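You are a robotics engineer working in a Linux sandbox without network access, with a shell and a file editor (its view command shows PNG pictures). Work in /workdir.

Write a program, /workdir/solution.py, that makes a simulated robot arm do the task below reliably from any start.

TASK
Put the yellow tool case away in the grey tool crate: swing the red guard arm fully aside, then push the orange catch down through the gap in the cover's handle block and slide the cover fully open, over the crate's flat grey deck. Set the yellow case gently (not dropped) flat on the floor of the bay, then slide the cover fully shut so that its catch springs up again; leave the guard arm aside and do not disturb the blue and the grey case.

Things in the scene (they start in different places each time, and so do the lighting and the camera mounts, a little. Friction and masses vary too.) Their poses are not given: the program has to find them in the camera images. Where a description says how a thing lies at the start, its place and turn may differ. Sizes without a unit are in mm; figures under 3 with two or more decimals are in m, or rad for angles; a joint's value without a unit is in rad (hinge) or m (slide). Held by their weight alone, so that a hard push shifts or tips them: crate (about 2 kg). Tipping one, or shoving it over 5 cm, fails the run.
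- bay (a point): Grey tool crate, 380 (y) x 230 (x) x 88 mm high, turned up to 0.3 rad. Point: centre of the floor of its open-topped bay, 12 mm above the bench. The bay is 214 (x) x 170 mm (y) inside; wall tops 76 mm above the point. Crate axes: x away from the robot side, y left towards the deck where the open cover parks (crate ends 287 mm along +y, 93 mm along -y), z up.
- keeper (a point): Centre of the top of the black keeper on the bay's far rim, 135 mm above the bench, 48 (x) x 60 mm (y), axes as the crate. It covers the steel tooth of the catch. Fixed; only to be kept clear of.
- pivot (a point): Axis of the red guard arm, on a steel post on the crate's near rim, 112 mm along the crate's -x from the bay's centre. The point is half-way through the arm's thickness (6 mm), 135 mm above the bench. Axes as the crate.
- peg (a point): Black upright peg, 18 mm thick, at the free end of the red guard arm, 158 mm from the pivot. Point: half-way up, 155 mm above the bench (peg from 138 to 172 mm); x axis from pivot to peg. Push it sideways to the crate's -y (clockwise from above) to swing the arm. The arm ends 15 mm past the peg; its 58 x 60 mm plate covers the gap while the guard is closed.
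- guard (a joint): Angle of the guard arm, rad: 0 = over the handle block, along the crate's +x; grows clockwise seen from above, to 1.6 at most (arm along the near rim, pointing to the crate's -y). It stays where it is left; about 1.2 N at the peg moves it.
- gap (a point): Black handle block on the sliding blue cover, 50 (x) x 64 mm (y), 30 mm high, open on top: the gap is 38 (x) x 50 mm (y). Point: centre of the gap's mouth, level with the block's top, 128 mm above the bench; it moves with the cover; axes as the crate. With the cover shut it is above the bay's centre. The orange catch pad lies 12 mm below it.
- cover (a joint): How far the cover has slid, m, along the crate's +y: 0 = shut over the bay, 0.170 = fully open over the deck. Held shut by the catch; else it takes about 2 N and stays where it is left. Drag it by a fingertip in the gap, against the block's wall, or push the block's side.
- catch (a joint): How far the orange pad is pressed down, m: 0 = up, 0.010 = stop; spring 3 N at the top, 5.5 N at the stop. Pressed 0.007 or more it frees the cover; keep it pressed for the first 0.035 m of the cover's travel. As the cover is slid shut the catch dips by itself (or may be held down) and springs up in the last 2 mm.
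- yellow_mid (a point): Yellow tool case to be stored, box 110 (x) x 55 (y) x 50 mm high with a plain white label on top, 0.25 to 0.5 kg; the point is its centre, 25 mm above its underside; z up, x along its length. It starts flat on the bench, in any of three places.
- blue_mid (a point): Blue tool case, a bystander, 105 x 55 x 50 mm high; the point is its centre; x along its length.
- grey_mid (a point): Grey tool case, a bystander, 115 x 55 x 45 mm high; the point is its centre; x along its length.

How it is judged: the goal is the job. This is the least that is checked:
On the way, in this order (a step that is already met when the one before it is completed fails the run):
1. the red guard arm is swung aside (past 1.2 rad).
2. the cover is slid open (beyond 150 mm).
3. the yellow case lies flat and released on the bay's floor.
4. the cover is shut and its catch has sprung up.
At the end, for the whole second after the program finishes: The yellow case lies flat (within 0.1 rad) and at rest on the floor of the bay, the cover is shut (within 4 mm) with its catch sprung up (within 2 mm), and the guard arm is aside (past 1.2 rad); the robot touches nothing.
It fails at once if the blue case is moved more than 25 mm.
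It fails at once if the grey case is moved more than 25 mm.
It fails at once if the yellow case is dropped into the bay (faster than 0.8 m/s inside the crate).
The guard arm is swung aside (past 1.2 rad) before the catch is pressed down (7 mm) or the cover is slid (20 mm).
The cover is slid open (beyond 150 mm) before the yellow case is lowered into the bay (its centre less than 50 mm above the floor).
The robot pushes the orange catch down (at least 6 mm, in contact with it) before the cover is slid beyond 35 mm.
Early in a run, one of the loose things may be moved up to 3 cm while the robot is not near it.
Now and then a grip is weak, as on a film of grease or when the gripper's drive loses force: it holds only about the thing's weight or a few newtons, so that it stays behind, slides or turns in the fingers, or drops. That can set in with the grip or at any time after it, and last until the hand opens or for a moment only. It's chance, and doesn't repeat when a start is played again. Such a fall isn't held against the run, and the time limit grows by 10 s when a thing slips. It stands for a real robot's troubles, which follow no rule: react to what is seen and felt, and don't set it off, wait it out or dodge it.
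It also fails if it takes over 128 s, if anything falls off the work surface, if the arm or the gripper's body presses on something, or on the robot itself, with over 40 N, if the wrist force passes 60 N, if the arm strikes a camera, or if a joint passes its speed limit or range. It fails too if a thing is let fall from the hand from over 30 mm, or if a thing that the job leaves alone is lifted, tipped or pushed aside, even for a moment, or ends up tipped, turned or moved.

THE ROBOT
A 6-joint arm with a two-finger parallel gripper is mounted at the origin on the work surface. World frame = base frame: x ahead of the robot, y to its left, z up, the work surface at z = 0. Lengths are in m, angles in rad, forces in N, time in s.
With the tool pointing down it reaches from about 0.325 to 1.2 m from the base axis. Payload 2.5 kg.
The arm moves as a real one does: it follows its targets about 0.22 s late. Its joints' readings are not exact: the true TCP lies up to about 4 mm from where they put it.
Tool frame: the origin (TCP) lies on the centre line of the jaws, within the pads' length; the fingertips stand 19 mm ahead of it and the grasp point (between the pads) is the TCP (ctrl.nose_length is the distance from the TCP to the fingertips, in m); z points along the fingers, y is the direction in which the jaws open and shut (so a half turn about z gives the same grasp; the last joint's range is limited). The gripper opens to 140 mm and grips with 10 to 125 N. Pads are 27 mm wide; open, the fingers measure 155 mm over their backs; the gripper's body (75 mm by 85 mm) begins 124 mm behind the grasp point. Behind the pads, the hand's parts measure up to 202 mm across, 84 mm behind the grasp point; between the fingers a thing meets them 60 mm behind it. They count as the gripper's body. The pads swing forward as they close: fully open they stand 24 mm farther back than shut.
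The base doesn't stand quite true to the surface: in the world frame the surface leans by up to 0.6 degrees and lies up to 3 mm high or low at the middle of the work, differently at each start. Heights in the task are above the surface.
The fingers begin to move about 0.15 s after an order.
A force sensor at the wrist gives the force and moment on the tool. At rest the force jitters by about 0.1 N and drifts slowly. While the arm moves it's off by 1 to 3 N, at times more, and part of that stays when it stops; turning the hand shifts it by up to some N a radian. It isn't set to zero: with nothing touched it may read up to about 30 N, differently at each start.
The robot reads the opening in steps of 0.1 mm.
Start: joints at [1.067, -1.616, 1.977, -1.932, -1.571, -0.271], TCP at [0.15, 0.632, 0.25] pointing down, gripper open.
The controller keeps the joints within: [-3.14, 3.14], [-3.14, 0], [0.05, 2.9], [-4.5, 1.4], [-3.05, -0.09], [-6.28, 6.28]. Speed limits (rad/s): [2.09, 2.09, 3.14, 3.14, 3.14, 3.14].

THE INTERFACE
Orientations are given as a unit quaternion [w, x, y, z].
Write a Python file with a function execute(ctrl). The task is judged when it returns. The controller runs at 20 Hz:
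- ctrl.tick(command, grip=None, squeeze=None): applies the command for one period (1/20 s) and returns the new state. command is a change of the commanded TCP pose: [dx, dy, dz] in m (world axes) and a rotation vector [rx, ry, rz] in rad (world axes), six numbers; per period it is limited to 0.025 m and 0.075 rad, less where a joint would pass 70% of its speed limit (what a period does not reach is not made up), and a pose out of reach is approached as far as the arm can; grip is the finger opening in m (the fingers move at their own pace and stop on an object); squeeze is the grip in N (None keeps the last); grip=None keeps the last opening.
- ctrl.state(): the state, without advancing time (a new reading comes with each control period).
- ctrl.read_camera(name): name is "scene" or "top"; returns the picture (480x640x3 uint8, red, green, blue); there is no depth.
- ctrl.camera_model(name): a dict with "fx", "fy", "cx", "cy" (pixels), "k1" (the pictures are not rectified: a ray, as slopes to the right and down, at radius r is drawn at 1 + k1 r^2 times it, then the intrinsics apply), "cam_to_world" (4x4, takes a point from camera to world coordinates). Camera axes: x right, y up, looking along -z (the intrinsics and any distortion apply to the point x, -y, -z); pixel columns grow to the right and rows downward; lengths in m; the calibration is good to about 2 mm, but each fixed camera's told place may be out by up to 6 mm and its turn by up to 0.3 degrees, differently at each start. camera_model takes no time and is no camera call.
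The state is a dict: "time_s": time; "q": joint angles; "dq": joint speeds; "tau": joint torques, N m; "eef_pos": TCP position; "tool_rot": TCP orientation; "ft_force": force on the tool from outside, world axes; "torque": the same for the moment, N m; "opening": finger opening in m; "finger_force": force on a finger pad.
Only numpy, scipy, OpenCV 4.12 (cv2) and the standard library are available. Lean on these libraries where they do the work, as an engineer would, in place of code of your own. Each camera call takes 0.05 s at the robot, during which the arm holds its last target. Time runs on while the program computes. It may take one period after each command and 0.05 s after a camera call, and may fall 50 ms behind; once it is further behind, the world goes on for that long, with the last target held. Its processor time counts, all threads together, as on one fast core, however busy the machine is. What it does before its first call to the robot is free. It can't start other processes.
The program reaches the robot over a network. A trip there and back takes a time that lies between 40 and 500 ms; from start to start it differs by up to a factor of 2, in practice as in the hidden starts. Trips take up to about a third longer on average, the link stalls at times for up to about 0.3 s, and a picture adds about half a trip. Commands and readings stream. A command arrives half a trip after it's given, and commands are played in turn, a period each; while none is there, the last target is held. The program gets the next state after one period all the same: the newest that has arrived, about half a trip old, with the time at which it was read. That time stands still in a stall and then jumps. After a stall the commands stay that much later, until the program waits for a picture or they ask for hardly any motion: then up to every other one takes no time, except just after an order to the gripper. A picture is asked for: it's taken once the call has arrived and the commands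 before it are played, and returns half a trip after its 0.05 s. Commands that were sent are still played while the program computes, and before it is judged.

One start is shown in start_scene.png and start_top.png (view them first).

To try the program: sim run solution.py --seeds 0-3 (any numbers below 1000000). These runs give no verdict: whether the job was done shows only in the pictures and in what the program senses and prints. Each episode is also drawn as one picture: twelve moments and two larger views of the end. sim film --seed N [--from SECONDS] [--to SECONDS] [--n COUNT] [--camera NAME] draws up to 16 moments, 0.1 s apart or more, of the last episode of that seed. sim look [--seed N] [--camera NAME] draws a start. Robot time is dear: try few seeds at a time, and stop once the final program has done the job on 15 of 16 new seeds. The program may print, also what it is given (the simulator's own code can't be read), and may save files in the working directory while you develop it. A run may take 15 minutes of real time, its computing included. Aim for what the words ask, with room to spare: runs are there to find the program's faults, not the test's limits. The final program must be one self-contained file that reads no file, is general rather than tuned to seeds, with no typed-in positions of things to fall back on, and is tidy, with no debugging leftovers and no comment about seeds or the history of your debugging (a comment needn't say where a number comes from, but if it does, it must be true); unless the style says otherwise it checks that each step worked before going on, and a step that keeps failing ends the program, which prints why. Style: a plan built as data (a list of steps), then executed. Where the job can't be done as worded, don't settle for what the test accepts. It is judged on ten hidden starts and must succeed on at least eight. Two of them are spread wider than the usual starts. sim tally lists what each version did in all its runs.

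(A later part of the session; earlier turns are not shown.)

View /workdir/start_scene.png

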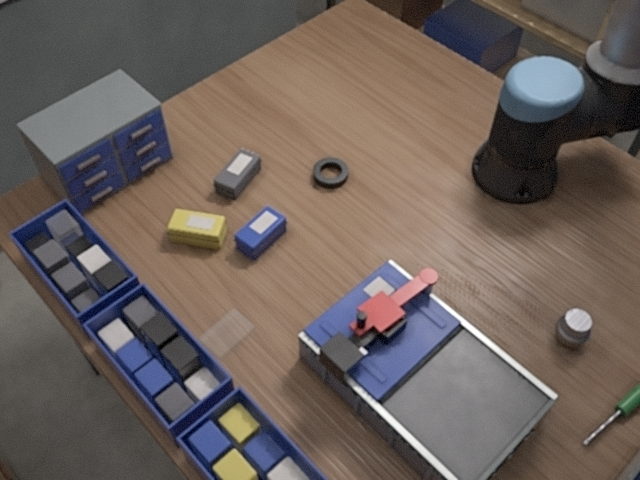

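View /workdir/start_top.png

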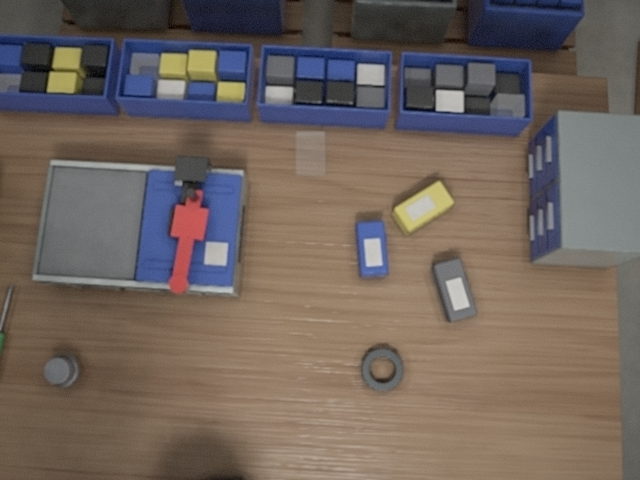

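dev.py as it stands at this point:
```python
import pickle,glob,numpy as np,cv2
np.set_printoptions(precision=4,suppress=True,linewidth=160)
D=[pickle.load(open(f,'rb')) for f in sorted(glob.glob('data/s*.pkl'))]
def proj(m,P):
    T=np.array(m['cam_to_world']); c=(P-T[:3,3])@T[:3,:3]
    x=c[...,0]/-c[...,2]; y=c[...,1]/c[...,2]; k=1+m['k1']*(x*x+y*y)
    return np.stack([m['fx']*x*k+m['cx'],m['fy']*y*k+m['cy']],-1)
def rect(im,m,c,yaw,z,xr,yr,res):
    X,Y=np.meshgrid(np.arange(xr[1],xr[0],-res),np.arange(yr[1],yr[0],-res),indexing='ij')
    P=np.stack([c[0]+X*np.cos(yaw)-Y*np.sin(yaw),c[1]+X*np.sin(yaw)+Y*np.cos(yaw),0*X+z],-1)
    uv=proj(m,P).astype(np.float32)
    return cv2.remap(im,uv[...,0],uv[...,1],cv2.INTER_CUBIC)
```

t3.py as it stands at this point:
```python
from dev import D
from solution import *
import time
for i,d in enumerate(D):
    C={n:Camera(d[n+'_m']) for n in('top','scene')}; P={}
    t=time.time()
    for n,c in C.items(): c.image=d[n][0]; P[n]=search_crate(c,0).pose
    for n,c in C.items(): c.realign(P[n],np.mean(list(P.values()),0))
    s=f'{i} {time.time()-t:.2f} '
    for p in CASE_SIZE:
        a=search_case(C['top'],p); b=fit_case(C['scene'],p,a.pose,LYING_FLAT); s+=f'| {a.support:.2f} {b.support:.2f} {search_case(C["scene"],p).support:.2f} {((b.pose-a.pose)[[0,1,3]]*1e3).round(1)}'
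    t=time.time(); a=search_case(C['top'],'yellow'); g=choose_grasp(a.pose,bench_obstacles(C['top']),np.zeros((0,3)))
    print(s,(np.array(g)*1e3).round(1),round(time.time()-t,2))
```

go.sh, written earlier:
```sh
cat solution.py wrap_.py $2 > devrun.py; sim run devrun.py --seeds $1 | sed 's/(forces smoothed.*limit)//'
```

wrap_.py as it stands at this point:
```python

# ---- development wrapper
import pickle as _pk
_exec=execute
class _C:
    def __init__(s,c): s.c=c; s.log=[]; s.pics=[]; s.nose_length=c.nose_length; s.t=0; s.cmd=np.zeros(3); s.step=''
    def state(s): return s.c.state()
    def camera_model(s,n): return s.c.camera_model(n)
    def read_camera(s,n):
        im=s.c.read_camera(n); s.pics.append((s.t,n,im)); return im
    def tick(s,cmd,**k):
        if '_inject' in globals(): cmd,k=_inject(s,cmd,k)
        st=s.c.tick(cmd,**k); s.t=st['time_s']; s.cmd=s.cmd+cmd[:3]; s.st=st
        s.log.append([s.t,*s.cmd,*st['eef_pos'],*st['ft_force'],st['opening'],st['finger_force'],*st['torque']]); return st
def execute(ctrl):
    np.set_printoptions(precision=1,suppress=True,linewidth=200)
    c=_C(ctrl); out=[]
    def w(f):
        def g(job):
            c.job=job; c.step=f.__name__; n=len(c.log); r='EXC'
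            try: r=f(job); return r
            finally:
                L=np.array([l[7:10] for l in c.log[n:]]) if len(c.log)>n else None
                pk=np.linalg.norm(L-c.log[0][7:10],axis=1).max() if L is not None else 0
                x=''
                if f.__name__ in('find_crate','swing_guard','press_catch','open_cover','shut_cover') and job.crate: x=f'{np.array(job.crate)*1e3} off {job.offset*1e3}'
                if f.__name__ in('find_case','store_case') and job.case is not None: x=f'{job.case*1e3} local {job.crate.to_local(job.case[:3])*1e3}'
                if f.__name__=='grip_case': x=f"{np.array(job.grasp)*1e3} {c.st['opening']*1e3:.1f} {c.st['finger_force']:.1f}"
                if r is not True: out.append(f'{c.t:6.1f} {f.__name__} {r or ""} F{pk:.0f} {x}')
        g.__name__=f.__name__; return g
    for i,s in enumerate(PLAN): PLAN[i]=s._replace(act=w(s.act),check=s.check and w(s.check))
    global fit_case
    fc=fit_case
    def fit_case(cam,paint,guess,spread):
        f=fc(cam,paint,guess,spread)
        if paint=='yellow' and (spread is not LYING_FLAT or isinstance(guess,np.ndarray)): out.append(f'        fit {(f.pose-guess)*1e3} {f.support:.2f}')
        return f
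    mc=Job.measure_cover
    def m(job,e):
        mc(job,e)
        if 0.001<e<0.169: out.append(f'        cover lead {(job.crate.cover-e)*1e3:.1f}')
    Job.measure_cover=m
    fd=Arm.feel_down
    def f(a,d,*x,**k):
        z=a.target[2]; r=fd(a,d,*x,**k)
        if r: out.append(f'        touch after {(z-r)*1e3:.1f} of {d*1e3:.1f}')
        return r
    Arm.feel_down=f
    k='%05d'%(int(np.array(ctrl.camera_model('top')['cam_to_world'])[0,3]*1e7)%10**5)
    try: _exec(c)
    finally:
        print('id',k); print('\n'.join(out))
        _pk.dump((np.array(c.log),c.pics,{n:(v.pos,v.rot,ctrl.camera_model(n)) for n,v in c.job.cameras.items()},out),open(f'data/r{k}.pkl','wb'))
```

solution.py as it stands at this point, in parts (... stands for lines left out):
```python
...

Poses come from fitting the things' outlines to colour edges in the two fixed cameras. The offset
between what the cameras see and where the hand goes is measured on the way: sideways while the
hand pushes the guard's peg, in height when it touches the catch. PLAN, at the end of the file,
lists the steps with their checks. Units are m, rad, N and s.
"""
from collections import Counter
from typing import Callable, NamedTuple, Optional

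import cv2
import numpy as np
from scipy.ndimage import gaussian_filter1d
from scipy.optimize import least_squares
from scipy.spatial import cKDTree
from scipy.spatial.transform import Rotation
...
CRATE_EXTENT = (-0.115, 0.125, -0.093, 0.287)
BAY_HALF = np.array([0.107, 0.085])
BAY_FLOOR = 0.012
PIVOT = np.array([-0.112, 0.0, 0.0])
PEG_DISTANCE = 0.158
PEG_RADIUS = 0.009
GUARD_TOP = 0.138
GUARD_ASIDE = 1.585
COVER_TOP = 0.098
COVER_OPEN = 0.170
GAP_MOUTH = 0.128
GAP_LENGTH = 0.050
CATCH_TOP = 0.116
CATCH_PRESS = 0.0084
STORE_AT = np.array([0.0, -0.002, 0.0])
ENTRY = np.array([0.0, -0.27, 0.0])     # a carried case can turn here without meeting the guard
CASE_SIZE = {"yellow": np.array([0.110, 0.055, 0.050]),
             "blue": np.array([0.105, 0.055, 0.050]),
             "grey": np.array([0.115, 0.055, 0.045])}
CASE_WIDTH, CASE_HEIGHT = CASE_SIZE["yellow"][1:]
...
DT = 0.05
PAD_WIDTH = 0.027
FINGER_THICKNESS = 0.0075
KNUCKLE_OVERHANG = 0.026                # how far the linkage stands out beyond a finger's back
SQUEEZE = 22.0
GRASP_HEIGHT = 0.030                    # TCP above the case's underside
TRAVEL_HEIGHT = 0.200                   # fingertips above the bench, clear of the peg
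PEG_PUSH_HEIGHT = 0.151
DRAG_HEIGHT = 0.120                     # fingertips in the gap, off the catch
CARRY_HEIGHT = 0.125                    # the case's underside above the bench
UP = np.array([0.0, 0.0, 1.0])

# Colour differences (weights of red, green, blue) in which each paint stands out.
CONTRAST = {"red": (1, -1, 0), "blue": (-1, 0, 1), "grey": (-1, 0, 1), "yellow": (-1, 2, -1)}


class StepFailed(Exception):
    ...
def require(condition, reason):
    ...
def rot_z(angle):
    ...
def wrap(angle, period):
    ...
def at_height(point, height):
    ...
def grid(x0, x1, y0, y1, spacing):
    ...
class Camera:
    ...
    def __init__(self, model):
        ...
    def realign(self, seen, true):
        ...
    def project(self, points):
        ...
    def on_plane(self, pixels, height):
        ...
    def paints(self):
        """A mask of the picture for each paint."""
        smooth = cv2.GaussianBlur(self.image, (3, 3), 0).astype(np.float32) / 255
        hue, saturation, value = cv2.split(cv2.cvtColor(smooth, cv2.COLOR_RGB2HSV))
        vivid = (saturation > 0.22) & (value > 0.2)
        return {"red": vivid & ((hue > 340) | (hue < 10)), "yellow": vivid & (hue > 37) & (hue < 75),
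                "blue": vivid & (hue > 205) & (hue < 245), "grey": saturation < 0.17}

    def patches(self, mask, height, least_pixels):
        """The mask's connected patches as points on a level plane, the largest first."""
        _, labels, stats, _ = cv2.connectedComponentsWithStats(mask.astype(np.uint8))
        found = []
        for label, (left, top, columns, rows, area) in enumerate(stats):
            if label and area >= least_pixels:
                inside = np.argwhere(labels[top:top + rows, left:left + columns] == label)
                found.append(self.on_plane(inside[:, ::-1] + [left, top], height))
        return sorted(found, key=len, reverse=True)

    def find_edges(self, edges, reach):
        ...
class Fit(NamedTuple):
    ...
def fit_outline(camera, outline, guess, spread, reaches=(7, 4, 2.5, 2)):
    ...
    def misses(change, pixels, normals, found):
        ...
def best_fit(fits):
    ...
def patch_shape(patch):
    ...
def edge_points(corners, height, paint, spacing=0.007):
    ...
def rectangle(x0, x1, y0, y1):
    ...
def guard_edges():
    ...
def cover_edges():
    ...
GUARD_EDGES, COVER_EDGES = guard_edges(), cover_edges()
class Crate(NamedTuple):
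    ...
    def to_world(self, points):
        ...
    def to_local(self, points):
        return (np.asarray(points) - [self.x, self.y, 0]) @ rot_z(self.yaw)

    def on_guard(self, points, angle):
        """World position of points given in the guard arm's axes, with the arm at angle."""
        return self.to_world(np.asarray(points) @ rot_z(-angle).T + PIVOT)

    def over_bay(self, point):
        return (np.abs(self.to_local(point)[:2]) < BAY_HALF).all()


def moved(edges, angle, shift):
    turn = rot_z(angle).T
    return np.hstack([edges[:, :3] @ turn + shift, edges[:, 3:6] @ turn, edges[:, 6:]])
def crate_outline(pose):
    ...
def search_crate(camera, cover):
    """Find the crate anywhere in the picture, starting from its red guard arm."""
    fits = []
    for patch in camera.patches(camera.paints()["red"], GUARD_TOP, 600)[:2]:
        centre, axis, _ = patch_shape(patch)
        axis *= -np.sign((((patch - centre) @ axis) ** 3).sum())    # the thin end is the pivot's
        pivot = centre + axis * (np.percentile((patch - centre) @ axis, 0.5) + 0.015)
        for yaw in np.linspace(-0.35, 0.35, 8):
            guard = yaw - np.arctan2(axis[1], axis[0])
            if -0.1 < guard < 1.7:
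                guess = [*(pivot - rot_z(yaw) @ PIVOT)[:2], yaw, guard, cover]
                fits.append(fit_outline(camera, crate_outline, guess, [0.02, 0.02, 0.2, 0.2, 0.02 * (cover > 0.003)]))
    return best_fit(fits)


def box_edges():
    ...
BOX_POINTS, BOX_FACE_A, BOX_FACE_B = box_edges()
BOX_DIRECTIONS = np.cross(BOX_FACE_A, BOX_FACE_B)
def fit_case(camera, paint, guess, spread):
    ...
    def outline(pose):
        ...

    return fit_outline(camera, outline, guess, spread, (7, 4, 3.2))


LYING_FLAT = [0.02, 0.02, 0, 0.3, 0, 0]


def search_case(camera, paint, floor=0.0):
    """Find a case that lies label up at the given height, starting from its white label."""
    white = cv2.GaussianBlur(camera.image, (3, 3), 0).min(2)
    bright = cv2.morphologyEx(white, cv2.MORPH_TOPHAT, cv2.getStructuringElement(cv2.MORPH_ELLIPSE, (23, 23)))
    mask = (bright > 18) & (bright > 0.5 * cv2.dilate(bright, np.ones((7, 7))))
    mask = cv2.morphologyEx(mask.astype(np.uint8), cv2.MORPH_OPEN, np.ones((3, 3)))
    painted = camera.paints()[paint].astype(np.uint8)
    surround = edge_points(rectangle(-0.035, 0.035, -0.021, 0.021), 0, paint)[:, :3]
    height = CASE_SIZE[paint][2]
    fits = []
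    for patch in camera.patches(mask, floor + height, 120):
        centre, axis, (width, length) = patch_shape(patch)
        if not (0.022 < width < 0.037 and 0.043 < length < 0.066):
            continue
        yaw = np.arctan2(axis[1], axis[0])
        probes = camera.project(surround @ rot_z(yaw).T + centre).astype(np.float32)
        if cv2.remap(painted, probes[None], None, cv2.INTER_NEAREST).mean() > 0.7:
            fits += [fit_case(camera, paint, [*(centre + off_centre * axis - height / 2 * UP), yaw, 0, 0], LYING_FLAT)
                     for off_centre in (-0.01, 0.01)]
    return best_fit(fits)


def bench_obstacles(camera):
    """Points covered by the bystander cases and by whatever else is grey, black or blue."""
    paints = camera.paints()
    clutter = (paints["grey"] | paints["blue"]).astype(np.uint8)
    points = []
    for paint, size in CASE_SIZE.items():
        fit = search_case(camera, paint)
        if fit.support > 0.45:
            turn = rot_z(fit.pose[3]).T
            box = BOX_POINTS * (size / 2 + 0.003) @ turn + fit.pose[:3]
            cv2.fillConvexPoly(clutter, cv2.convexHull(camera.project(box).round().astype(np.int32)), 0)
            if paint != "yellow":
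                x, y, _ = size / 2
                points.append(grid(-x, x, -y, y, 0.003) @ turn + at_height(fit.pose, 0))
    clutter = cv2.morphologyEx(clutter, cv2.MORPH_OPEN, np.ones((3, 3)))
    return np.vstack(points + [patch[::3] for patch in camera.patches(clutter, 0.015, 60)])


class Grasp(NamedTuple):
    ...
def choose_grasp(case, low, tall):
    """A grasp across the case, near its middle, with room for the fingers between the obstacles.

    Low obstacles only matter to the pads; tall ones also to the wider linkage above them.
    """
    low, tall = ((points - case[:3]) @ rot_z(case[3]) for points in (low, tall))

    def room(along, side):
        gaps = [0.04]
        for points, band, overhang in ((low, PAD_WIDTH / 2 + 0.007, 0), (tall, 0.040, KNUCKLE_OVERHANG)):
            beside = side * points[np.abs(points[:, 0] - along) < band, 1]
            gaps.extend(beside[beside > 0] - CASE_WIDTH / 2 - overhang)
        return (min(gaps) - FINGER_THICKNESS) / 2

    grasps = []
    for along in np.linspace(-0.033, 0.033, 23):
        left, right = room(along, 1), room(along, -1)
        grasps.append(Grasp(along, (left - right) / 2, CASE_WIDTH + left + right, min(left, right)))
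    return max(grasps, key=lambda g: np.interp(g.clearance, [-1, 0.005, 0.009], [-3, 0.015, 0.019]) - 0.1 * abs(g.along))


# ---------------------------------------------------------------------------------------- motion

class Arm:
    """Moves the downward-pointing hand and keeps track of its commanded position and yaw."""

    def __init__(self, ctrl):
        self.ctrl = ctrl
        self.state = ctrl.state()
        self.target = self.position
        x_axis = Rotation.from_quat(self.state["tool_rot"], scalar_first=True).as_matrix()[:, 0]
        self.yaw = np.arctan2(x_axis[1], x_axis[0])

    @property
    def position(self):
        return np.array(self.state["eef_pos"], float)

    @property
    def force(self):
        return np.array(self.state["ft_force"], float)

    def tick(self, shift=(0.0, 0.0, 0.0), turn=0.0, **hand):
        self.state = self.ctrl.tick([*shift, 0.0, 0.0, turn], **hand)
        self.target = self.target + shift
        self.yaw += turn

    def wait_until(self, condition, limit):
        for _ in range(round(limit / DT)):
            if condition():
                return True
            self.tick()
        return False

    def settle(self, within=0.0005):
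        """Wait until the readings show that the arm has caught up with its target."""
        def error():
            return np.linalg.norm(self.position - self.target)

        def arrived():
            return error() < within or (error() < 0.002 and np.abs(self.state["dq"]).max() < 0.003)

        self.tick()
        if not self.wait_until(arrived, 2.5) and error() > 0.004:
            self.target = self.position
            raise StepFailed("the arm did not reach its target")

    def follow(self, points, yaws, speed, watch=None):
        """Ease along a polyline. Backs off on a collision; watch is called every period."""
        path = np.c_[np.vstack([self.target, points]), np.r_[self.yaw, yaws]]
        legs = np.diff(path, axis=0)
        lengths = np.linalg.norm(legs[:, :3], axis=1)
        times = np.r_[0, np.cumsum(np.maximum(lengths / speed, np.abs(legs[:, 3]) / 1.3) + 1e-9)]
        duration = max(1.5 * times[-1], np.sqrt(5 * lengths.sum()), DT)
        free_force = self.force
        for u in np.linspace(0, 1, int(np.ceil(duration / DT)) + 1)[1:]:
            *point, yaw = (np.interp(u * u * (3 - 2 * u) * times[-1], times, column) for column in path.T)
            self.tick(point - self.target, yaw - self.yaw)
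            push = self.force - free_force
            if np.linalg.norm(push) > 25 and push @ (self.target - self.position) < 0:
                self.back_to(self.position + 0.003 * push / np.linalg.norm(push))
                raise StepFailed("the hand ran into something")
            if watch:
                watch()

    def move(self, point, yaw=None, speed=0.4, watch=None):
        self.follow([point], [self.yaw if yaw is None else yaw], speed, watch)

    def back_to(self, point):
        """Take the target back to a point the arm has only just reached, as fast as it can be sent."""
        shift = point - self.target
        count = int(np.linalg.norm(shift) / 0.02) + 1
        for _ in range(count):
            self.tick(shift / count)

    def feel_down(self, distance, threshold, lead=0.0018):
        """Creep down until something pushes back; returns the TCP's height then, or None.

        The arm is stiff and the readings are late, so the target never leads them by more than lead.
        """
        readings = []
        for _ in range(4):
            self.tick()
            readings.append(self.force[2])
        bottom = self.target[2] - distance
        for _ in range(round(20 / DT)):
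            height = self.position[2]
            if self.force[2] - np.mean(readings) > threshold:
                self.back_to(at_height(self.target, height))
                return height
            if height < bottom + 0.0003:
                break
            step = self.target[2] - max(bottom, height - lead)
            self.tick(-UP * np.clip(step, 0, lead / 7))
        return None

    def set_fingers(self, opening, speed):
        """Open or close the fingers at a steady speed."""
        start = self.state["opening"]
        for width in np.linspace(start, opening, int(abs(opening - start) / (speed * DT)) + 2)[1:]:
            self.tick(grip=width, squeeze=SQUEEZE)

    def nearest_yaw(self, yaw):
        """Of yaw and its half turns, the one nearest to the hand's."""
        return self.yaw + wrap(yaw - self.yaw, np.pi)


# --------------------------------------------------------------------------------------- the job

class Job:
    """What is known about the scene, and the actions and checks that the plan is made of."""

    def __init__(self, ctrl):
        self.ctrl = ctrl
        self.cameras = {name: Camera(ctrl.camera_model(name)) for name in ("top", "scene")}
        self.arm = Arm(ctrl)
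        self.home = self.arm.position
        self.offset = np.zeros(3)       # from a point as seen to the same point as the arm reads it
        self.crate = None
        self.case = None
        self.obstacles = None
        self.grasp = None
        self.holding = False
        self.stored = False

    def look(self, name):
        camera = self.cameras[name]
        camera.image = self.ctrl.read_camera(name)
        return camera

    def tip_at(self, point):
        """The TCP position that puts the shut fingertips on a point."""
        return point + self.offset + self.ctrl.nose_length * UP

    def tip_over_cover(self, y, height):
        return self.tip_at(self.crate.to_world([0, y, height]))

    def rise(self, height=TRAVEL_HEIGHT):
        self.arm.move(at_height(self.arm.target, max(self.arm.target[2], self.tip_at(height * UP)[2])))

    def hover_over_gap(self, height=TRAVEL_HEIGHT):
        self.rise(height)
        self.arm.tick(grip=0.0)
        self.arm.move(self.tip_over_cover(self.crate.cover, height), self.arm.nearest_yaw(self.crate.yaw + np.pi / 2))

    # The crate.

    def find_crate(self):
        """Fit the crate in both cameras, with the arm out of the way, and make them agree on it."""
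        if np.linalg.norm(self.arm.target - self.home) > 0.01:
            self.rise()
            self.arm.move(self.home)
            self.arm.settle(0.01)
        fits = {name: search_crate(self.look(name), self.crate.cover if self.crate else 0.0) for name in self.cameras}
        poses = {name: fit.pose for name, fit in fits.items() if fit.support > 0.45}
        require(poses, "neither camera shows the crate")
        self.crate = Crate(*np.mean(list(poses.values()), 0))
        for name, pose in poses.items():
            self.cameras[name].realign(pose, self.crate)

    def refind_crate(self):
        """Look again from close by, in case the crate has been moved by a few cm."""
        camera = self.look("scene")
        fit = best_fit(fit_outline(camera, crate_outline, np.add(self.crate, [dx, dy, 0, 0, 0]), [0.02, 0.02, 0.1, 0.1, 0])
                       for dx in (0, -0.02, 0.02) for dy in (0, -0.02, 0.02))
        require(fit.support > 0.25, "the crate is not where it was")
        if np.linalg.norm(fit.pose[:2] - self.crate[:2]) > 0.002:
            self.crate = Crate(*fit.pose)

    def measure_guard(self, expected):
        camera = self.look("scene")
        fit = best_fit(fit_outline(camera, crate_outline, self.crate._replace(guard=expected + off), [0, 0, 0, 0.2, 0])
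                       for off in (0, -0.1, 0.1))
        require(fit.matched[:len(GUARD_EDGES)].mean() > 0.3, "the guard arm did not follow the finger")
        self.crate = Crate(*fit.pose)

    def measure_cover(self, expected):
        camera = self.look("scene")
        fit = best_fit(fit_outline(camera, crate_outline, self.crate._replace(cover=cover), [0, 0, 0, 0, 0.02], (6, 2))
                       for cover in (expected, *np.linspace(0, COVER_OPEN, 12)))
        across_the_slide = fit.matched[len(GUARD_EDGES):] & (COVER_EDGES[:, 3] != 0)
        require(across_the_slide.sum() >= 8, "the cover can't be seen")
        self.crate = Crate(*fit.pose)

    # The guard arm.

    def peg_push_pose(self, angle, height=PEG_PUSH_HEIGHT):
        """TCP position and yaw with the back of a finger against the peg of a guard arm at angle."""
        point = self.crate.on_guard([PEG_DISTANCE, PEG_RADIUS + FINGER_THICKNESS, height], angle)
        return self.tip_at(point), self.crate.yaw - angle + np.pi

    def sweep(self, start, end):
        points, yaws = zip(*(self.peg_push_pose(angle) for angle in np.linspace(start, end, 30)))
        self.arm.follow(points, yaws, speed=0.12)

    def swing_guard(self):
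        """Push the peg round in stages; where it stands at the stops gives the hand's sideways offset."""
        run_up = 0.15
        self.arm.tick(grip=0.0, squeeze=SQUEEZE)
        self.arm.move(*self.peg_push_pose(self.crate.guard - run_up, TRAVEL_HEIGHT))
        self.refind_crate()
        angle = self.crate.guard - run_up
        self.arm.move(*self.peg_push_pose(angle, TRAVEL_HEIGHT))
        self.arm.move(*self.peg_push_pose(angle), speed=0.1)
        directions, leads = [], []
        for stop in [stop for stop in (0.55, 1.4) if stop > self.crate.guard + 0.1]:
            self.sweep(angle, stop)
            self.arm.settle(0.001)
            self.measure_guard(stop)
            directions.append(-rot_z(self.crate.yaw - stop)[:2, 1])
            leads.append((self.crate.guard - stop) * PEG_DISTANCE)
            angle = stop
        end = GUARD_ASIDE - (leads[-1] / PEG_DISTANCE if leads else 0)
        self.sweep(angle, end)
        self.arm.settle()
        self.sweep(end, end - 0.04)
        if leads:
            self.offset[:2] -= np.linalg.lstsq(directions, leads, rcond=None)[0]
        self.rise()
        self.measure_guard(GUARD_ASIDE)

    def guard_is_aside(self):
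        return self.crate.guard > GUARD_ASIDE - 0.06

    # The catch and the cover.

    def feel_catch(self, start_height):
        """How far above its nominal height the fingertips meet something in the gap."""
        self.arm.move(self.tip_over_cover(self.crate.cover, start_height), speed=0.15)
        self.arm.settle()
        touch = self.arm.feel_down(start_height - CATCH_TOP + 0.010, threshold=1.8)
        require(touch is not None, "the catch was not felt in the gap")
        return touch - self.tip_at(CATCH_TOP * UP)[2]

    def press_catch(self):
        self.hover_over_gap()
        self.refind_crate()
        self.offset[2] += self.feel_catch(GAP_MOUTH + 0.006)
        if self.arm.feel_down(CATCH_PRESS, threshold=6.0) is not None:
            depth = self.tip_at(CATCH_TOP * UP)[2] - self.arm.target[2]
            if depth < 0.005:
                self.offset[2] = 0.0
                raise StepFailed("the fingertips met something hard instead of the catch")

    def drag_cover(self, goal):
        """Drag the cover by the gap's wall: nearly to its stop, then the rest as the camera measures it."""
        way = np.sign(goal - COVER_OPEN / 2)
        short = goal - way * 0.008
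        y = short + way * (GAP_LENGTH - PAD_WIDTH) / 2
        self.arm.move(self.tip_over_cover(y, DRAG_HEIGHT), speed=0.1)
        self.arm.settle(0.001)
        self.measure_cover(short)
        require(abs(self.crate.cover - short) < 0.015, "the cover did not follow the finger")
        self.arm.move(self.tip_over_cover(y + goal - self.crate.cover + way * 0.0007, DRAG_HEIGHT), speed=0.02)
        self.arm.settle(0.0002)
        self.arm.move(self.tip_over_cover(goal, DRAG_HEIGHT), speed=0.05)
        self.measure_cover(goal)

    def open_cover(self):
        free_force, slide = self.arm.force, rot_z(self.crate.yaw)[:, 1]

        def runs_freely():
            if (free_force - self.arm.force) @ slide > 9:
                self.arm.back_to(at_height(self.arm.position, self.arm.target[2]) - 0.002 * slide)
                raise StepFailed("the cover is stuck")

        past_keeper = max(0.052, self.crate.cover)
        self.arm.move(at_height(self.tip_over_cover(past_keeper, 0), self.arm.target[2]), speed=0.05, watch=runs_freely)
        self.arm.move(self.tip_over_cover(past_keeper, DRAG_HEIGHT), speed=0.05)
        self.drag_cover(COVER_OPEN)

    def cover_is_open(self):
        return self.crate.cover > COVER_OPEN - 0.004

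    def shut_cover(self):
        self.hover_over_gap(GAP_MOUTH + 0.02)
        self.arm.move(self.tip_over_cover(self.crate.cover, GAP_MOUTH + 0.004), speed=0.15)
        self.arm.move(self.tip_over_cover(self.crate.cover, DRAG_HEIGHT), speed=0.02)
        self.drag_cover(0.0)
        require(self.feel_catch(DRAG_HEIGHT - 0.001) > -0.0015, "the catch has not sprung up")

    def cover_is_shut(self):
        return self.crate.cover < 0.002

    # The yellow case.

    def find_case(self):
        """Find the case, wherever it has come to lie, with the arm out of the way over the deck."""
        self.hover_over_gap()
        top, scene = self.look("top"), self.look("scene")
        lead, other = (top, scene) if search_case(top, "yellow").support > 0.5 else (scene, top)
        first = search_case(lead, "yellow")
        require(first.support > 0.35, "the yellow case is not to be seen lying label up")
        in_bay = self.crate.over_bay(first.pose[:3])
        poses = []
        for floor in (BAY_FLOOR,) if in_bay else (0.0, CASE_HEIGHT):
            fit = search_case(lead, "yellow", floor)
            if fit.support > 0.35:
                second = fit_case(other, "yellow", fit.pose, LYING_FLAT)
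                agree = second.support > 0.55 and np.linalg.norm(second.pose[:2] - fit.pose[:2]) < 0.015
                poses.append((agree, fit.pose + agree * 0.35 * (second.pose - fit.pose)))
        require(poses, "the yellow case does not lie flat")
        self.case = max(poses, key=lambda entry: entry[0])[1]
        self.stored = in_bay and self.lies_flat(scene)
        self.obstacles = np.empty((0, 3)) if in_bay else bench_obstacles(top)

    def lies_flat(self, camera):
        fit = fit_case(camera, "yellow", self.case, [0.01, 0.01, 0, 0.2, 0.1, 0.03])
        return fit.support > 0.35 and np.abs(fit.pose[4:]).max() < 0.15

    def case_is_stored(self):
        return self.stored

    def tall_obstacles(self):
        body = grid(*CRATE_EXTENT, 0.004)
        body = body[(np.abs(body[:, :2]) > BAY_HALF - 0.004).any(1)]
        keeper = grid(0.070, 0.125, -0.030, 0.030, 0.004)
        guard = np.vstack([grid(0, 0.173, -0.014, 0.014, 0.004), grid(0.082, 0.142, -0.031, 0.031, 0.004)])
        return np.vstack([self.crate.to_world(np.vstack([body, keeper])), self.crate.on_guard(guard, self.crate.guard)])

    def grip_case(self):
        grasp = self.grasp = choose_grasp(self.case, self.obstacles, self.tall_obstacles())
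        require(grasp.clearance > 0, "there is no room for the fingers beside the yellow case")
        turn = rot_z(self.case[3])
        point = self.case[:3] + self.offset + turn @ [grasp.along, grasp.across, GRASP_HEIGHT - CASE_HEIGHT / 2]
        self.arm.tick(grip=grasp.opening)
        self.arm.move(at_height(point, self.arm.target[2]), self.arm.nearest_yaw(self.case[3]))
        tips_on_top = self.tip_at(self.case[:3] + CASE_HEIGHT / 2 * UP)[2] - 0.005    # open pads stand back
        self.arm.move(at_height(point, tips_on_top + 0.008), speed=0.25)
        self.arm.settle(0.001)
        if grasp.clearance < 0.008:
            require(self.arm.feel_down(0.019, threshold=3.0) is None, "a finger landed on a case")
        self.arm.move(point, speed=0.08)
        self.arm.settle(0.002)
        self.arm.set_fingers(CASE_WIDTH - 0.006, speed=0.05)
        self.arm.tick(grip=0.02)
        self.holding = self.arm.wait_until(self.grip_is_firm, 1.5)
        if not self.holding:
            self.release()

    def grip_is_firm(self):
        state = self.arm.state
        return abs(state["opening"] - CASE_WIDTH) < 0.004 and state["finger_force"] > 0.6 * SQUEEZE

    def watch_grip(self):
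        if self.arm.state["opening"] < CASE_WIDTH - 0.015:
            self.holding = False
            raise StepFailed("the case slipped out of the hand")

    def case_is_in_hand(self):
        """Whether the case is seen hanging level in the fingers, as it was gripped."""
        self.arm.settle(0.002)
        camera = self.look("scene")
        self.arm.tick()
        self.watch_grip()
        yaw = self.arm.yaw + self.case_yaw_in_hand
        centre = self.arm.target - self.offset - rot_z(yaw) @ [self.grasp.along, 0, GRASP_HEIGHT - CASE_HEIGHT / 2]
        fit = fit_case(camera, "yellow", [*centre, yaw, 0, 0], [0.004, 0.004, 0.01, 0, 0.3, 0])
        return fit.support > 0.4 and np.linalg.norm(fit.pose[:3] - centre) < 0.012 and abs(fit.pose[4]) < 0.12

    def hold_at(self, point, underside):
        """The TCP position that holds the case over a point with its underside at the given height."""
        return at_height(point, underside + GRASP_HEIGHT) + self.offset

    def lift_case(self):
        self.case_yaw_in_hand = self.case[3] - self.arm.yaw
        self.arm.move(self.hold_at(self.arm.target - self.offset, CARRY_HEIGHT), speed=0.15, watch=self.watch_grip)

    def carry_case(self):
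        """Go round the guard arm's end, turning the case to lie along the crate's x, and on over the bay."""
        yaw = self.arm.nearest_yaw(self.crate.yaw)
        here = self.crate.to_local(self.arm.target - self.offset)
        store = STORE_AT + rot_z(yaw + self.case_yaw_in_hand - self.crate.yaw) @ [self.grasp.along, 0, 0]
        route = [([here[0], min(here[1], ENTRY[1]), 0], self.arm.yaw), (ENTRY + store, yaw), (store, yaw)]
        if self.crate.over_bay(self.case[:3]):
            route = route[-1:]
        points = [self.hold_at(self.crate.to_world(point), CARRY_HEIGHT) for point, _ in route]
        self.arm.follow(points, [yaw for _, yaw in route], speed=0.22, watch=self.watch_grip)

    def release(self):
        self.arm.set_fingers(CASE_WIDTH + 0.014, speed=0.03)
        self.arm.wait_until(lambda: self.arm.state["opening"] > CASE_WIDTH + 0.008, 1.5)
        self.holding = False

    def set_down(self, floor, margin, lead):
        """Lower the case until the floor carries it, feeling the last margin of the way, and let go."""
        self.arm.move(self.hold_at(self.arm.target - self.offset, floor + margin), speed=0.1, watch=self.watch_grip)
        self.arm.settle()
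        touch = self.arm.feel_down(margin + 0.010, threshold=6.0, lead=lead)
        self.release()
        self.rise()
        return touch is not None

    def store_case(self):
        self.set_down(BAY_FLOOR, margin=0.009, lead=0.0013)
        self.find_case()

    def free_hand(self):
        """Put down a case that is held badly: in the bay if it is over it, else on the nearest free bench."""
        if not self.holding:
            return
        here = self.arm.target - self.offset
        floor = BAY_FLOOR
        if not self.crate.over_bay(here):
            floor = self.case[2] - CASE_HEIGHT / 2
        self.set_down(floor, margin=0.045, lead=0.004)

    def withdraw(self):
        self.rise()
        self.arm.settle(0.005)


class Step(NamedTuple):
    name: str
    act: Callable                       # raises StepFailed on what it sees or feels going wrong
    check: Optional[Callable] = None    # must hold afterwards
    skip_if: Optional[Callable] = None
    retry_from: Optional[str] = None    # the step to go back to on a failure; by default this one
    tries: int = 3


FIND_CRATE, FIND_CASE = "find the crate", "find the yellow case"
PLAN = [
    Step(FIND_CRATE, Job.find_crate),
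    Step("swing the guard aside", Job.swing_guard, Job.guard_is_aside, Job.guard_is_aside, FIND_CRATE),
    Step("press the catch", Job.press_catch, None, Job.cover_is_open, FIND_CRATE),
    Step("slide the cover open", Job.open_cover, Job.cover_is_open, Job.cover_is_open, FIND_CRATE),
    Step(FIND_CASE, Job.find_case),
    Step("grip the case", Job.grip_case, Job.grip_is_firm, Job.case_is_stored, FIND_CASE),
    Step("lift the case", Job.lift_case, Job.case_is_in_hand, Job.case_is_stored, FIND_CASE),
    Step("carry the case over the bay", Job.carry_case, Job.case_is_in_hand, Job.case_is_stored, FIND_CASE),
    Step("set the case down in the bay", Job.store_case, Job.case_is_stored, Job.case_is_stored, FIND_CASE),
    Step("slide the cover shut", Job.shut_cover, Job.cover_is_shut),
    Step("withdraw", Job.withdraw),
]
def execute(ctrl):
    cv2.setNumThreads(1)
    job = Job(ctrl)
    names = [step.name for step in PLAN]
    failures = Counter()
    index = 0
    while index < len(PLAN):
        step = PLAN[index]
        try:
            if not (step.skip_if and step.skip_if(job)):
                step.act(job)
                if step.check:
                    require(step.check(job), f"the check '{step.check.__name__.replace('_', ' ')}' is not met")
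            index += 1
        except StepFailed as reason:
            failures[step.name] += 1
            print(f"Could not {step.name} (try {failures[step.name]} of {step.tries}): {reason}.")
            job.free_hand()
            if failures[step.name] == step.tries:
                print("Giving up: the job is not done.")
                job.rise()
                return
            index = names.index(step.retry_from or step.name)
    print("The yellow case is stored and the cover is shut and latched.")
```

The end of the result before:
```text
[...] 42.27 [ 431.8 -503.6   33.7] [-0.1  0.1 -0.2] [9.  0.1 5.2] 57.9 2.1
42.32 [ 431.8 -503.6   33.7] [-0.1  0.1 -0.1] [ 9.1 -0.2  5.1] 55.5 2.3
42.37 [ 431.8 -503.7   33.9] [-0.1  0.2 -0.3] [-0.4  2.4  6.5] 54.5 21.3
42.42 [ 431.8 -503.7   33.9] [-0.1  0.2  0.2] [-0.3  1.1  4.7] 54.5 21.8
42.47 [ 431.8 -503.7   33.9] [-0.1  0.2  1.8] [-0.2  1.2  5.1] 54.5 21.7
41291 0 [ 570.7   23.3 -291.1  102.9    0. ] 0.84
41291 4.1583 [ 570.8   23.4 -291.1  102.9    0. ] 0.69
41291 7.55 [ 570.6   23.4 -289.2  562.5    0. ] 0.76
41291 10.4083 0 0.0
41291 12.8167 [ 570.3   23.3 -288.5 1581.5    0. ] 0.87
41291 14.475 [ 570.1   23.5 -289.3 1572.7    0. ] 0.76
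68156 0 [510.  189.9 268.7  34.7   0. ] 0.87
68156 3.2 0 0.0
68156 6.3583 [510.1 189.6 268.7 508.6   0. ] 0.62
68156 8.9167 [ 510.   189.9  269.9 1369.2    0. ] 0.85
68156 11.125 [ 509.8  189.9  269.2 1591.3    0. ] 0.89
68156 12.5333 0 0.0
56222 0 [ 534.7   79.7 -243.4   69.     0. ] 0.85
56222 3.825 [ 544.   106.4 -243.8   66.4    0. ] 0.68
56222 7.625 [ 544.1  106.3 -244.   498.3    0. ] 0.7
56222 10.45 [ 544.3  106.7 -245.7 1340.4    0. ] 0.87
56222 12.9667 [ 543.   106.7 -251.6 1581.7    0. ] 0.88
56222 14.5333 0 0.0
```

```bash
cd /workdir; python3 - <<'E'
s=open('solution.py').read()
def rep(a,b):
    global s
    assert s.count(a)==1,a
    s=s.replace(a,b)
def between(a,b,new):
    global s
    i=s.index(a); j=s.index(b,i); s=s[:i]+new+s[j:]
rep('GUARD_ASIDE = 1.585','GUARD_ASIDE = np.pi / 2                 # along the near rim, just short of its stop')
rep('''CARRY_HEIGHT = 0.125                    # the case's underside above the bench''','''LIFT_HEIGHT = 0.085                     # the case's underside, clear of the other cases
CARRY_HEIGHT = 0.120                    # the same, clear of the crate's wall''')
between('    for patch in camera.patches(camera.paints()["red"]','    return best_fit(fits)','''    for patch, sense in product(camera.patches(camera.paints()["red"], GUARD_TOP, 400)[:2], (1, -1)):
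        centre, axis, _ = patch_shape(patch)
        axis *= sense
        pivot = centre + axis * (np.percentile((patch - centre) @ axis, 0.5) + 0.015)
        for yaw in np.linspace(-0.45, 0.45, 10):
            guard = yaw - np.arctan2(axis[1], axis[0])
            if -0.1 < guard < 1.7:
                guess = [*(pivot - rot_z(yaw) @ PIVOT)[:2], yaw, guard, cover]
                fits.append(fit_outline(camera, crate_outline, guess, [0.02, 0.02, 0.2, 0.2, 0.02 * (cover > 0.003)]))
''')
rep('from typing','from contextlib import suppress\nfrom itertools import product\nfrom typing')
between('def search_case(','    white = ','''def search_yellow(camera, floor):
    """Find the yellow case lying label up at the given height. Other yellow things have no label."""
    paints = camera.paints()
    label = grid(-0.012, 0.012, -0.007, 0.007, 0.003) + CASE_HEIGHT / 2 * UP
    fits = []
    for patch in camera.patches(paints["yellow"], floor + CASE_HEIGHT / 2, 450):
        corners = patch[:, :2].astype(np.float32)
        centre, (first, second), degrees = cv2.minAreaRect(corners)
        if not 0.08 < max(first, second) < 0.2:
            continue
        yaw = np.radians(degrees + 90 * (second > first))
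        fit = best_fit(fit_case(camera, "yellow", [*centre, floor + CASE_HEIGHT / 2, yaw + turn, 0, 0], LYING_FLAT)
                       for turn in (0, -0.25, 0.25))
        if camera.share(paints["grey"], label @ rot_z(fit.pose[3]).T + fit.pose[:3]) > 0.7:
            fits.append(fit)
    return best_fit(fits)


def search_bystander(camera, paint):
    """Find the blue or the grey case on the bench, starting from its white label."""
''')
rep('painted = camera.paints()[paint].astype(np.uint8)','painted = camera.paints()[paint]')
rep('camera.patches(mask, floor + height, 120)','camera.patches(mask, height, 120)')
between('        probes = camera.project(surround','            fits +=','''        if camera.share(painted, surround @ rot_z(yaw).T + centre) > 0.7:
''')
rep('''    def patches(self''','''    def share(self, mask, points):
        """The share of the points that are drawn inside the mask."""
        pixels = self.project(points).astype(np.float32)
        return cv2.remap(mask.astype(np.uint8), pixels[None], None, cv2.INTER_NEAREST).mean()

    def patches(self''')
between('def bench_obstacles','    clutter = cv2.morph','''def bench_obstacles(camera, yellow_pose):
    """Points covered by the bystander cases and by whatever else is grey, black or blue."""
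    paints = camera.paints()
    clutter = (paints["grey"] | paints["blue"]).astype(np.uint8)
    fits = {paint: search_bystander(camera, paint) for paint in ("blue", "grey")}
    poses = {paint: fit.pose for paint, fit in fits.items() if fit.support > 0.45}
    points = [np.empty((0, 3))]
    for paint, pose in poses.items():
        x, y, _ = CASE_SIZE[paint] / 2
        points.append(grid(-x, x, -y, y, 0.003) @ rot_z(pose[3]).T + pose[:3])
    for paint, pose in {**poses, "yellow": yellow_pose}.items():
        box = BOX_POINTS * (CASE_SIZE[paint] / 2 + 0.003) @ rot_z(pose[3]).T + pose[:3]
        cv2.fillConvexPoly(clutter, cv2.convexHull(camera.project(box).round().astype(np.int32)), 0)
''')
between('    def set_fingers','    def nearest_yaw','''    def set_fingers(self, opening, speed, shift=(0.0, 0.0, 0.0)):
        """Open or close the fingers at a steady speed, shifting the hand meanwhile."""
        start = self.state["opening"]
        count = int(abs(opening - start) / (speed * DT)) + 1
        for width in np.linspace(start, opening, count + 1)[1:]:
            self.tick(np.divide(shift, count), grip=width, squeeze=SQUEEZE)

''')
between('        end = GUARD_ASIDE - (leads','        self.rise()','''        if leads:
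            self.offset[:2] -= np.linalg.lstsq(directions, leads, rcond=None)[0]
        self.sweep(angle, GUARD_ASIDE)
        self.arm.settle()
        self.sweep(GUARD_ASIDE, GUARD_ASIDE - 0.04)
''')
rep('''        self.holding = False
        self.stored''','''        self.case_yaw_in_hand = 0.0
        self.hang = 0.0                 # how far the held case reaches below where it was gripped
        self.holding = False
        self.stored''')
between('        self.hover_over_gap()\n        top, scene','    def case_is_stored','''        self.rise()
        self.arm.move(self.tip_over_cover(COVER_OPEN + 0.10, TRAVEL_HEIGHT))
        self.arm.settle(0.04)
        top, scene = self.look("top"), self.look("scene")
        for lead, other in ((top, scene), (scene, top)):
            found = search_yellow(lead, 0.0)
            if found.support > 0.5:
                break
        else:
            raise StepFailed("the yellow case is not to be seen lying label up")
        in_bay = self.crate.over_bay(found.pose[:3])
        pixel = lead.project(found.pose[None, :3])
        options = []
        for floor in (BAY_FLOOR,) if in_bay else (0.0, CASE_HEIGHT):    # it may have fallen on another case
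            guess = [*lead.on_plane(pixel, floor + CASE_HEIGHT / 2)[0], *found.pose[3:]]
            pose = fit_case(lead, "yellow", guess, LYING_FLAT).pose
            second = fit_case(other, "yellow", pose, LYING_FLAT)
            agree = second.support > 0.55 and np.linalg.norm(second.pose[:2] - pose[:2]) < 0.015
            options.append((agree, pose + agree * 0.35 * (second.pose - pose)))
        self.case = max(options, key=lambda option: option[0])[1]
        edges = BOX_POINTS * (CASE_SIZE["yellow"] / 2 - 0.004) @ rot_z(self.case[3]).T + self.case[:3]
        self.stored = self.crate.over_bay(edges)
        self.obstacles = np.empty((0, 3)) if in_bay else bench_obstacles(top, self.case)

''')
rep('''def over_bay(self, point):
        return (np.abs(self.to_local(point)[:2]) < BAY_HALF).all()''','''def over_bay(self, points):
        return (np.abs(self.to_local(points)[..., :2]) < BAY_HALF).all()''')
between('        self.arm.set_fingers(CASE_WIDTH - 0.006','        self.holding = self','''        self.arm.set_fingers(CASE_WIDTH, speed=0.05, shift=turn @ [0, -grasp.across, 0])
        self.arm.tick(grip=CASE_WIDTH - 0.015)
        self.case_yaw_in_hand = self.case[3] - self.arm.yaw
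''')
rep('["opening"] < CASE_WIDTH - 0.015','["opening"] < CASE_WIDTH - 0.010')
between('    def case_is_in_hand','    def hold_at','''    def case_is_held_well(self):
        """Look how the case hangs: it should be level in the fingers and as high as it was gripped."""
        self.arm.settle(0.002)
        camera = self.look("scene")
        self.arm.tick()
        self.watch_grip()
        yaw = self.arm.yaw + self.case_yaw_in_hand
        centre = self.arm.target - self.offset - rot_z(yaw) @ [self.grasp.along, 0, GRASP_HEIGHT - CASE_HEIGHT / 2]
        self.hang = measure_hang(camera, centre, yaw)
        return self.hang < 0.018 and self.grip_is_firm()

''')
rep('''def search_bystander''','''def measure_hang(camera, centre, yaw):
    """How much lower the held case reaches than it would if it were level at centre."""
    most = 0.04
    slope = at_height(camera.pos - centre, 0) / (camera.pos - centre)[2]    # sinking looks like this shift
    fit = best_fit(fit_case(camera, "yellow", [*(centre + sag * slope), yaw, pitch, 0], [0.01, 0.01, 0, 0, 0.03, 0])
                   for sag, pitch in product((0, 0.02), (0, -0.35, 0.35)))
    if fit.support < 0.35:
        return most
    sag = (fit.pose[:3] - centre) @ slope / (slope @ slope)
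    return np.clip(sag + CASE_SIZE["yellow"][0] / 2 * abs(np.sin(fit.pose[4])), 0, most)


def search_bystander''')
rep('''        self.case_yaw_in_hand = self.case[3] - self.arm.yaw
        self.arm.move(self.hold_at(self.arm.target - self.offset, CARRY_HEIGHT), speed''','''        self.arm.move(self.hold_at(self.arm.target - self.offset, LIFT_HEIGHT), speed''')
between('        route = [(','    def release','''        route = [([here[0], min(here[1], ENTRY[1]), 0], LIFT_HEIGHT, self.arm.yaw),
                 (ENTRY + store, CARRY_HEIGHT, yaw),
                 (store, CARRY_HEIGHT, yaw)]
        if self.crate.over_bay(self.case[:3]):
            route[:2] = [(here, CARRY_HEIGHT, self.arm.yaw)]
        points = [self.hold_at(self.crate.to_world(point), height) for point, height, _ in route]
        self.arm.follow(points, [yaw for *_, yaw in route], speed=0.22, watch=self.watch_grip)

''')
between('    def set_down','    def withdraw','''    def set_down(self, floor):
        """Lower the case until the floor carries it, and let go.

        Two stretches are taken by feel: where the fingertips would land on a case that has just
        fallen out of them, and the last of the way to the floor.
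        """
        over_fallen_case = CASE_HEIGHT + self.ctrl.nose_length - GRASP_HEIGHT + 0.001
        margin = self.hang + 0.008
        for start, stretch in ((max(over_fallen_case, margin), 0.005), (margin, margin + 0.010)):
            point = self.hold_at(self.arm.target - self.offset, floor + start)
            if point[2] < self.arm.target[2]:
                self.arm.move(point, speed=0.1, watch=self.watch_grip)
                self.arm.settle(0.001)
            if self.arm.feel_down(stretch, threshold=5.0, lead=0.0014) is not None:
                break
            self.watch_grip()
        self.release()

    def store_case(self):
        self.set_down(BAY_FLOOR)
        self.find_case()

    def recover(self):
        """After a failed step: put down a case that is still held, right where it is, and lift the hand."""
        if self.holding:
            over_bay = self.crate.over_bay(self.arm.target - self.offset)
            with suppress(StepFailed):
                self.set_down(BAY_FLOOR if over_bay else self.case[2] - CASE_HEIGHT / 2)
        if self.holding:        # it met something on the way down and rests on that
            self.release()
        with suppress(StepFailed):
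            self.rise()

''')
rep('job.free_hand()','job.recover()')
rep('                job.rise()\n','')
s=s.replace('Job.case_is_in_hand','Job.case_is_held_well')
open('solution.py','w').write(s)
w=open('wrap_.py').read()
w=w.replace("(spread is not LYING_FLAT or isinstance(guess,np.ndarray))","isinstance(guess,np.ndarray) and guess[2]<.05").replace("if r is not True:","if f.__name__=='case_is_held_well': x=f'hang {job.hang*1e3:.1f}'\n                if x or r!=True:")
open('wrap_.py','w').write(w)
E
cat > t3.py <<'E'
from dev import D
from solution import *
import time,pickle
for i,d in enumerate(D):
    s=''
    for n in ('top','scene'):
        c=Camera(d[n+'_m']); c.image=d[n][0]; t=time.time(); f=search_yellow(c,0); s+=f'{f.support:.2f} {f.pose[:2] if f.support else 0} {time.time()-t:.2f} | '
    print(s)
E
python3 t3.py; sh go.sh 1-4
```

```text
1.00 [ 0.4446 -0.517 ] 0.15 | 0.70 [ 0.428  -0.5194] 0.11 | 
1.00 [ 0.5058 -0.3182] 0.15 | 0.93 [ 0.513  -0.3222] 0.11 | 
0.91 [ 0.6293 -0.1938] 0.16 | 0.96 [ 0.6201 -0.184 ] 0.10 | 
0.86 [ 0.6259 -0.2167] 0.17 | 0.98 [ 0.6246 -0.2123] 0.10 | 
1.00 [ 0.566  -0.3828] 0.16 | 0.77 [ 0.5648 -0.3858] 0.11 | 
1.00 [ 0.4042 -0.3856] 0.16 | 0.86 [ 0.408  -0.3904] 0.10 | 
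0.93 [ 0.5697 -0.3936] 0.15 | 0.88 [ 0.5729 -0.3915] 0.11 | 
0.82 [ 0.615  -0.3594] 0.17 | 1.00 [ 0.6088 -0.3562] 0.06 | 
0.98 [ 0.4607 -0.2903] 0.10 | 0.54 [ 0.4627 -0.2901] 0.05 | 
0.95 [ 0.5957 -0.3683] 0.16 | 0.68 [ 0.5849 -0.3628] 0.11 | 
1.00 [ 0.5713 -0.3868] 0.16 | 1.00 [ 0.5738 -0.3824] 0.10 | 
1.00 [ 0.3509 -0.2801] 0.16 | 1.00 [ 0.3563 -0.281 ] 0.10 | 
seed 1: ran (72.98 s, 1.18 s of it while the program computed)
  peaks : {'wrist_N': 18.02, 'joint_speed': 0.59}
  printed:
    The yellow case is stored and the cover is shut and latched.
    id 68156
       0.0 find_crate  F0 [510.  189.9 268.6  36.3   0. ] off [0. 0. 0.]
      11.2 swing_guard  F6 [ 510.   189.9  268.6 1577.2    0. ] off [-3.1 -5.   0. ]
            touch after 18.2 of 28.0
      22.7 press_catch  F5 [ 510.   189.9  268.6 1577.2    0. ] off [-3.1 -5.  -0.2]
            cover lead -1.7
      29.2 open_cover  F6 [ 510.   189.9  268.6 1577.2  170.5] off [-3.1 -5.  -0.2]
            fit [-2.8  1.4  0.  -7.5  0.   0. ] 0.86
      31.1 find_case  F2 [ 500.6 -338.9   25.  2858.5    0.     0. ] local [-149.4 -507.3   25. ]
      38.9 grip_case  F4 [ 0.   0.  87.5 16.2] 54.5 23.5
      39.8 lift_case  F6 
      40.7 case_is_held_well True F5 hang 0.0
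      44.5 carry_case  F6 
      45.3 case_is_held_well True F6 hang 14.6
            touch after 23.0 of 32.6
            fit [ -4.3  -5.4   0.  -49.2   0.    0. ] 0.62
      59.3 store_case  F19 [512.  189.3  37.  255.8   0.    0. ] local [ 1.8 -1.1 37. ]
            cover lead -0.6
            touch after 3.0 of 13.0
      70.4 shut_cover  F9 [ 510.   189.9  268.6 1577.2   -0.6] off [-3.1 -5.  -0.2]
      71.5 withdraw  F3 
seed 2: ran (74.74 s, 1.43 s of it while the program computed)
  peaks : {'wrist_N': 15.32, 'joint_speed': 0.54}
  printed:
    The yellow case is stored and the cover is shut and latched.
    id 56222
       0.0 find_crate  F0 [ 534.7   79.7 -243.5   69.4    0. ] off [0. 0. 0.]
      12.8 swing_guard  F4 [ 544.   106.4 -243.7 1575.6    0. ] off [-9.8 -1.9  0. ]
            touch after 17.0 of 28.0
      26.1 press_catch  F5 [ 544.   106.4 -243.7 1575.6    0. ] off [-9.8 -1.9  1. ]
            cover lead -1.5
      32.9 open_cover  F7 [ 544.   106.4 -243.7 1575.6  170.3] off [-9.8 -1.9  1. ]
            fit [-3.6  2.6  0.   7.   0.   0. ] 0.95
      35.1 find_case  F2 [ 625.2 -189.3   25.   965.     0.     0. ] local [ 150.2 -267.4   25. ]
      42.7 grip_case  F4 [ 0.   0.  87.5 16.2] 54.3 23.5
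      43.6 lift_case  F6 
      44.8 case_is_held_well True F5 hang 3.4
      48.1 carry_case  F7 
      49.1 case_is_held_well True F6 hang 0.6
            touch after 6.3 of 18.6
            fit [-4.8 -3.6  0.   4.1  0.   0. ] 0.64
      59.8 store_case  F16 [ 543.   106.5   37.  2911.5    0.     0. ] local [-1.  -0.1 37. ]
            cover lead -0.4
            touch after 3.0 of 13.0
      72.0 shut_cover  F8 [ 544.   106.4 -243.7 1575.6   -0.2] off [-9.8 -1.9  1. ]
      73.1 withdraw  F4 
seed 3: ran (68.54 s, 1.24 s of it while the program computed)
  peaks : {'wrist_N': 20.55, 'joint_speed': 0.62}
  printed:
    The yellow case is stored and the cover is shut and latched.
    id 83722
       0.0 find_crate  F0 [514.5 146.7 -74.9   9.7   0. ] off [0. 0. 0.]
      11.2 swing_guard  F4 [ 514.5  146.7  -74.9 1568.6    0. ] off [-8.3  2.6  0. ]
            touch after 20.0 of 28.0
      23.3 press_catch  F5 [ 514.5  146.7  -74.9 1568.6    0. ] off [-8.3  2.6 -2. ]
            cover lead -1.5
      29.8 open_cover  F7 [ 514.5  146.7  -74.9 1568.6  170.2] off [-8.3  2.6 -2. ]
            fit [-4.1 -0.2  0.  24.8  0.   0. ] 1.00
      31.8 find_case  F2 [ 606.  -213.7   25.   746.2    0.     0. ] local [ 118.2 -352.6   25. ]
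      39.0 grip_case  F3 [ 0.   0.  87.5 16.2] 54.5 23.1
      39.9 lift_case  F5 
      40.8 case_is_held_well True F4 hang 0.1
      43.6 carry_case  F5 
      44.4 case_is_held_well True F4 hang 0.0
            touch after 8.1 of 18.0
            fit [-4.5 -5.   0.  -0.   0.   0. ] 0.61
      54.7 store_case  F21 [ 515.9  145.3   37.  3066.1    0.     0. ] local [ 1.5 -1.3 37. ]
            cover lead -0.5
            touch after 3.0 of 13.0
      66.0 shut_cover  F6 [ 514.5  146.7  -74.9 1568.6   -0.5] off [-8.3  2.6 -2. ]
      67.0 withdraw  F3 
seed 4: ran (68.2 s, 1.73 s of it while the program computed)
  peaks : {'wrist_N': 46.44, 'joint_speed': 0.59}
  printed:
    Could not lift the case (try 1 of 3): the hand ran into something.
    Could not lift the case (try 2 of 3): the hand ran into something.
    Could not lift the case (try 3 of 3): the hand ran into something.
    Giving up: the job is not done.
    id 48769
       0.0 find_crate  F0 [560.  147.7  11.   73.6   0. ] off [0. 0. 0.]
      10.9 swing_guard  F4 [ 560.   147.7   11.  1573.5    0. ] off [4.4 2.  0. ]
            touch after 15.7 of 28.0
      21.5 press_catch  F5 [ 560.   147.7   11.  1573.5    0. ] off [4.4 2.  2.3]
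            cover lead -0.7
      27.9 open_cover  F7 [ 560.   147.7   11.  1573.5  170.5] off [4.4 2.  2.3]
            fit [-6.2 -5.1  0.  15.2  0.   0. ] 0.75
      29.8 find_case  F2 [ 557.1 -367.8   25.   510.4    0.     0. ] local [  -8.6 -515.5   25. ]
      37.4 grip_case  F24 [ 0.   0.  87.5 16.2] 54.5 18.7
      37.8 lift_case EXC F5 
            touch after -2.8 of 5.0
            fit [-6.1 -4.9  0.  -3.   0.   0. ] 0.77
      43.0 find_case  F5 [ 560.  -371.8   25.   529.8    0.     0. ] local [  -5.8 -519.5   25. ]
      50.8 grip_case  F24 [ 0.   0.  87.5 16.2] 54.5 18.7
      51.2 lift_case EXC F6 
            touch after -2.8 of 5.0
            fit [-5.3 -5.3  0.  14.4  0.   0. ] 0.77
      56.4 find_case  F3 [ 563.2 -375.5   25.   533.2    0.     0. ] local [  -2.7 -523.3   25. ]
      64.2 grip_case  F24 [ 0.   0.  87.5 16.2] 54.5 18.7
      64.6 lift_case EXC F5 
            touch after -2.8 of 5.0
seed 1 drawn, picture: /workdir/pics/film_20_1.png
seed 2 drawn, picture: /workdir/pics/film_20_2.png
seed 3 drawn, picture: /workdir/pics/film_20_3.png
seed 4 drawn, picture: /workdir/pics/film_20_4.png
4 run
```

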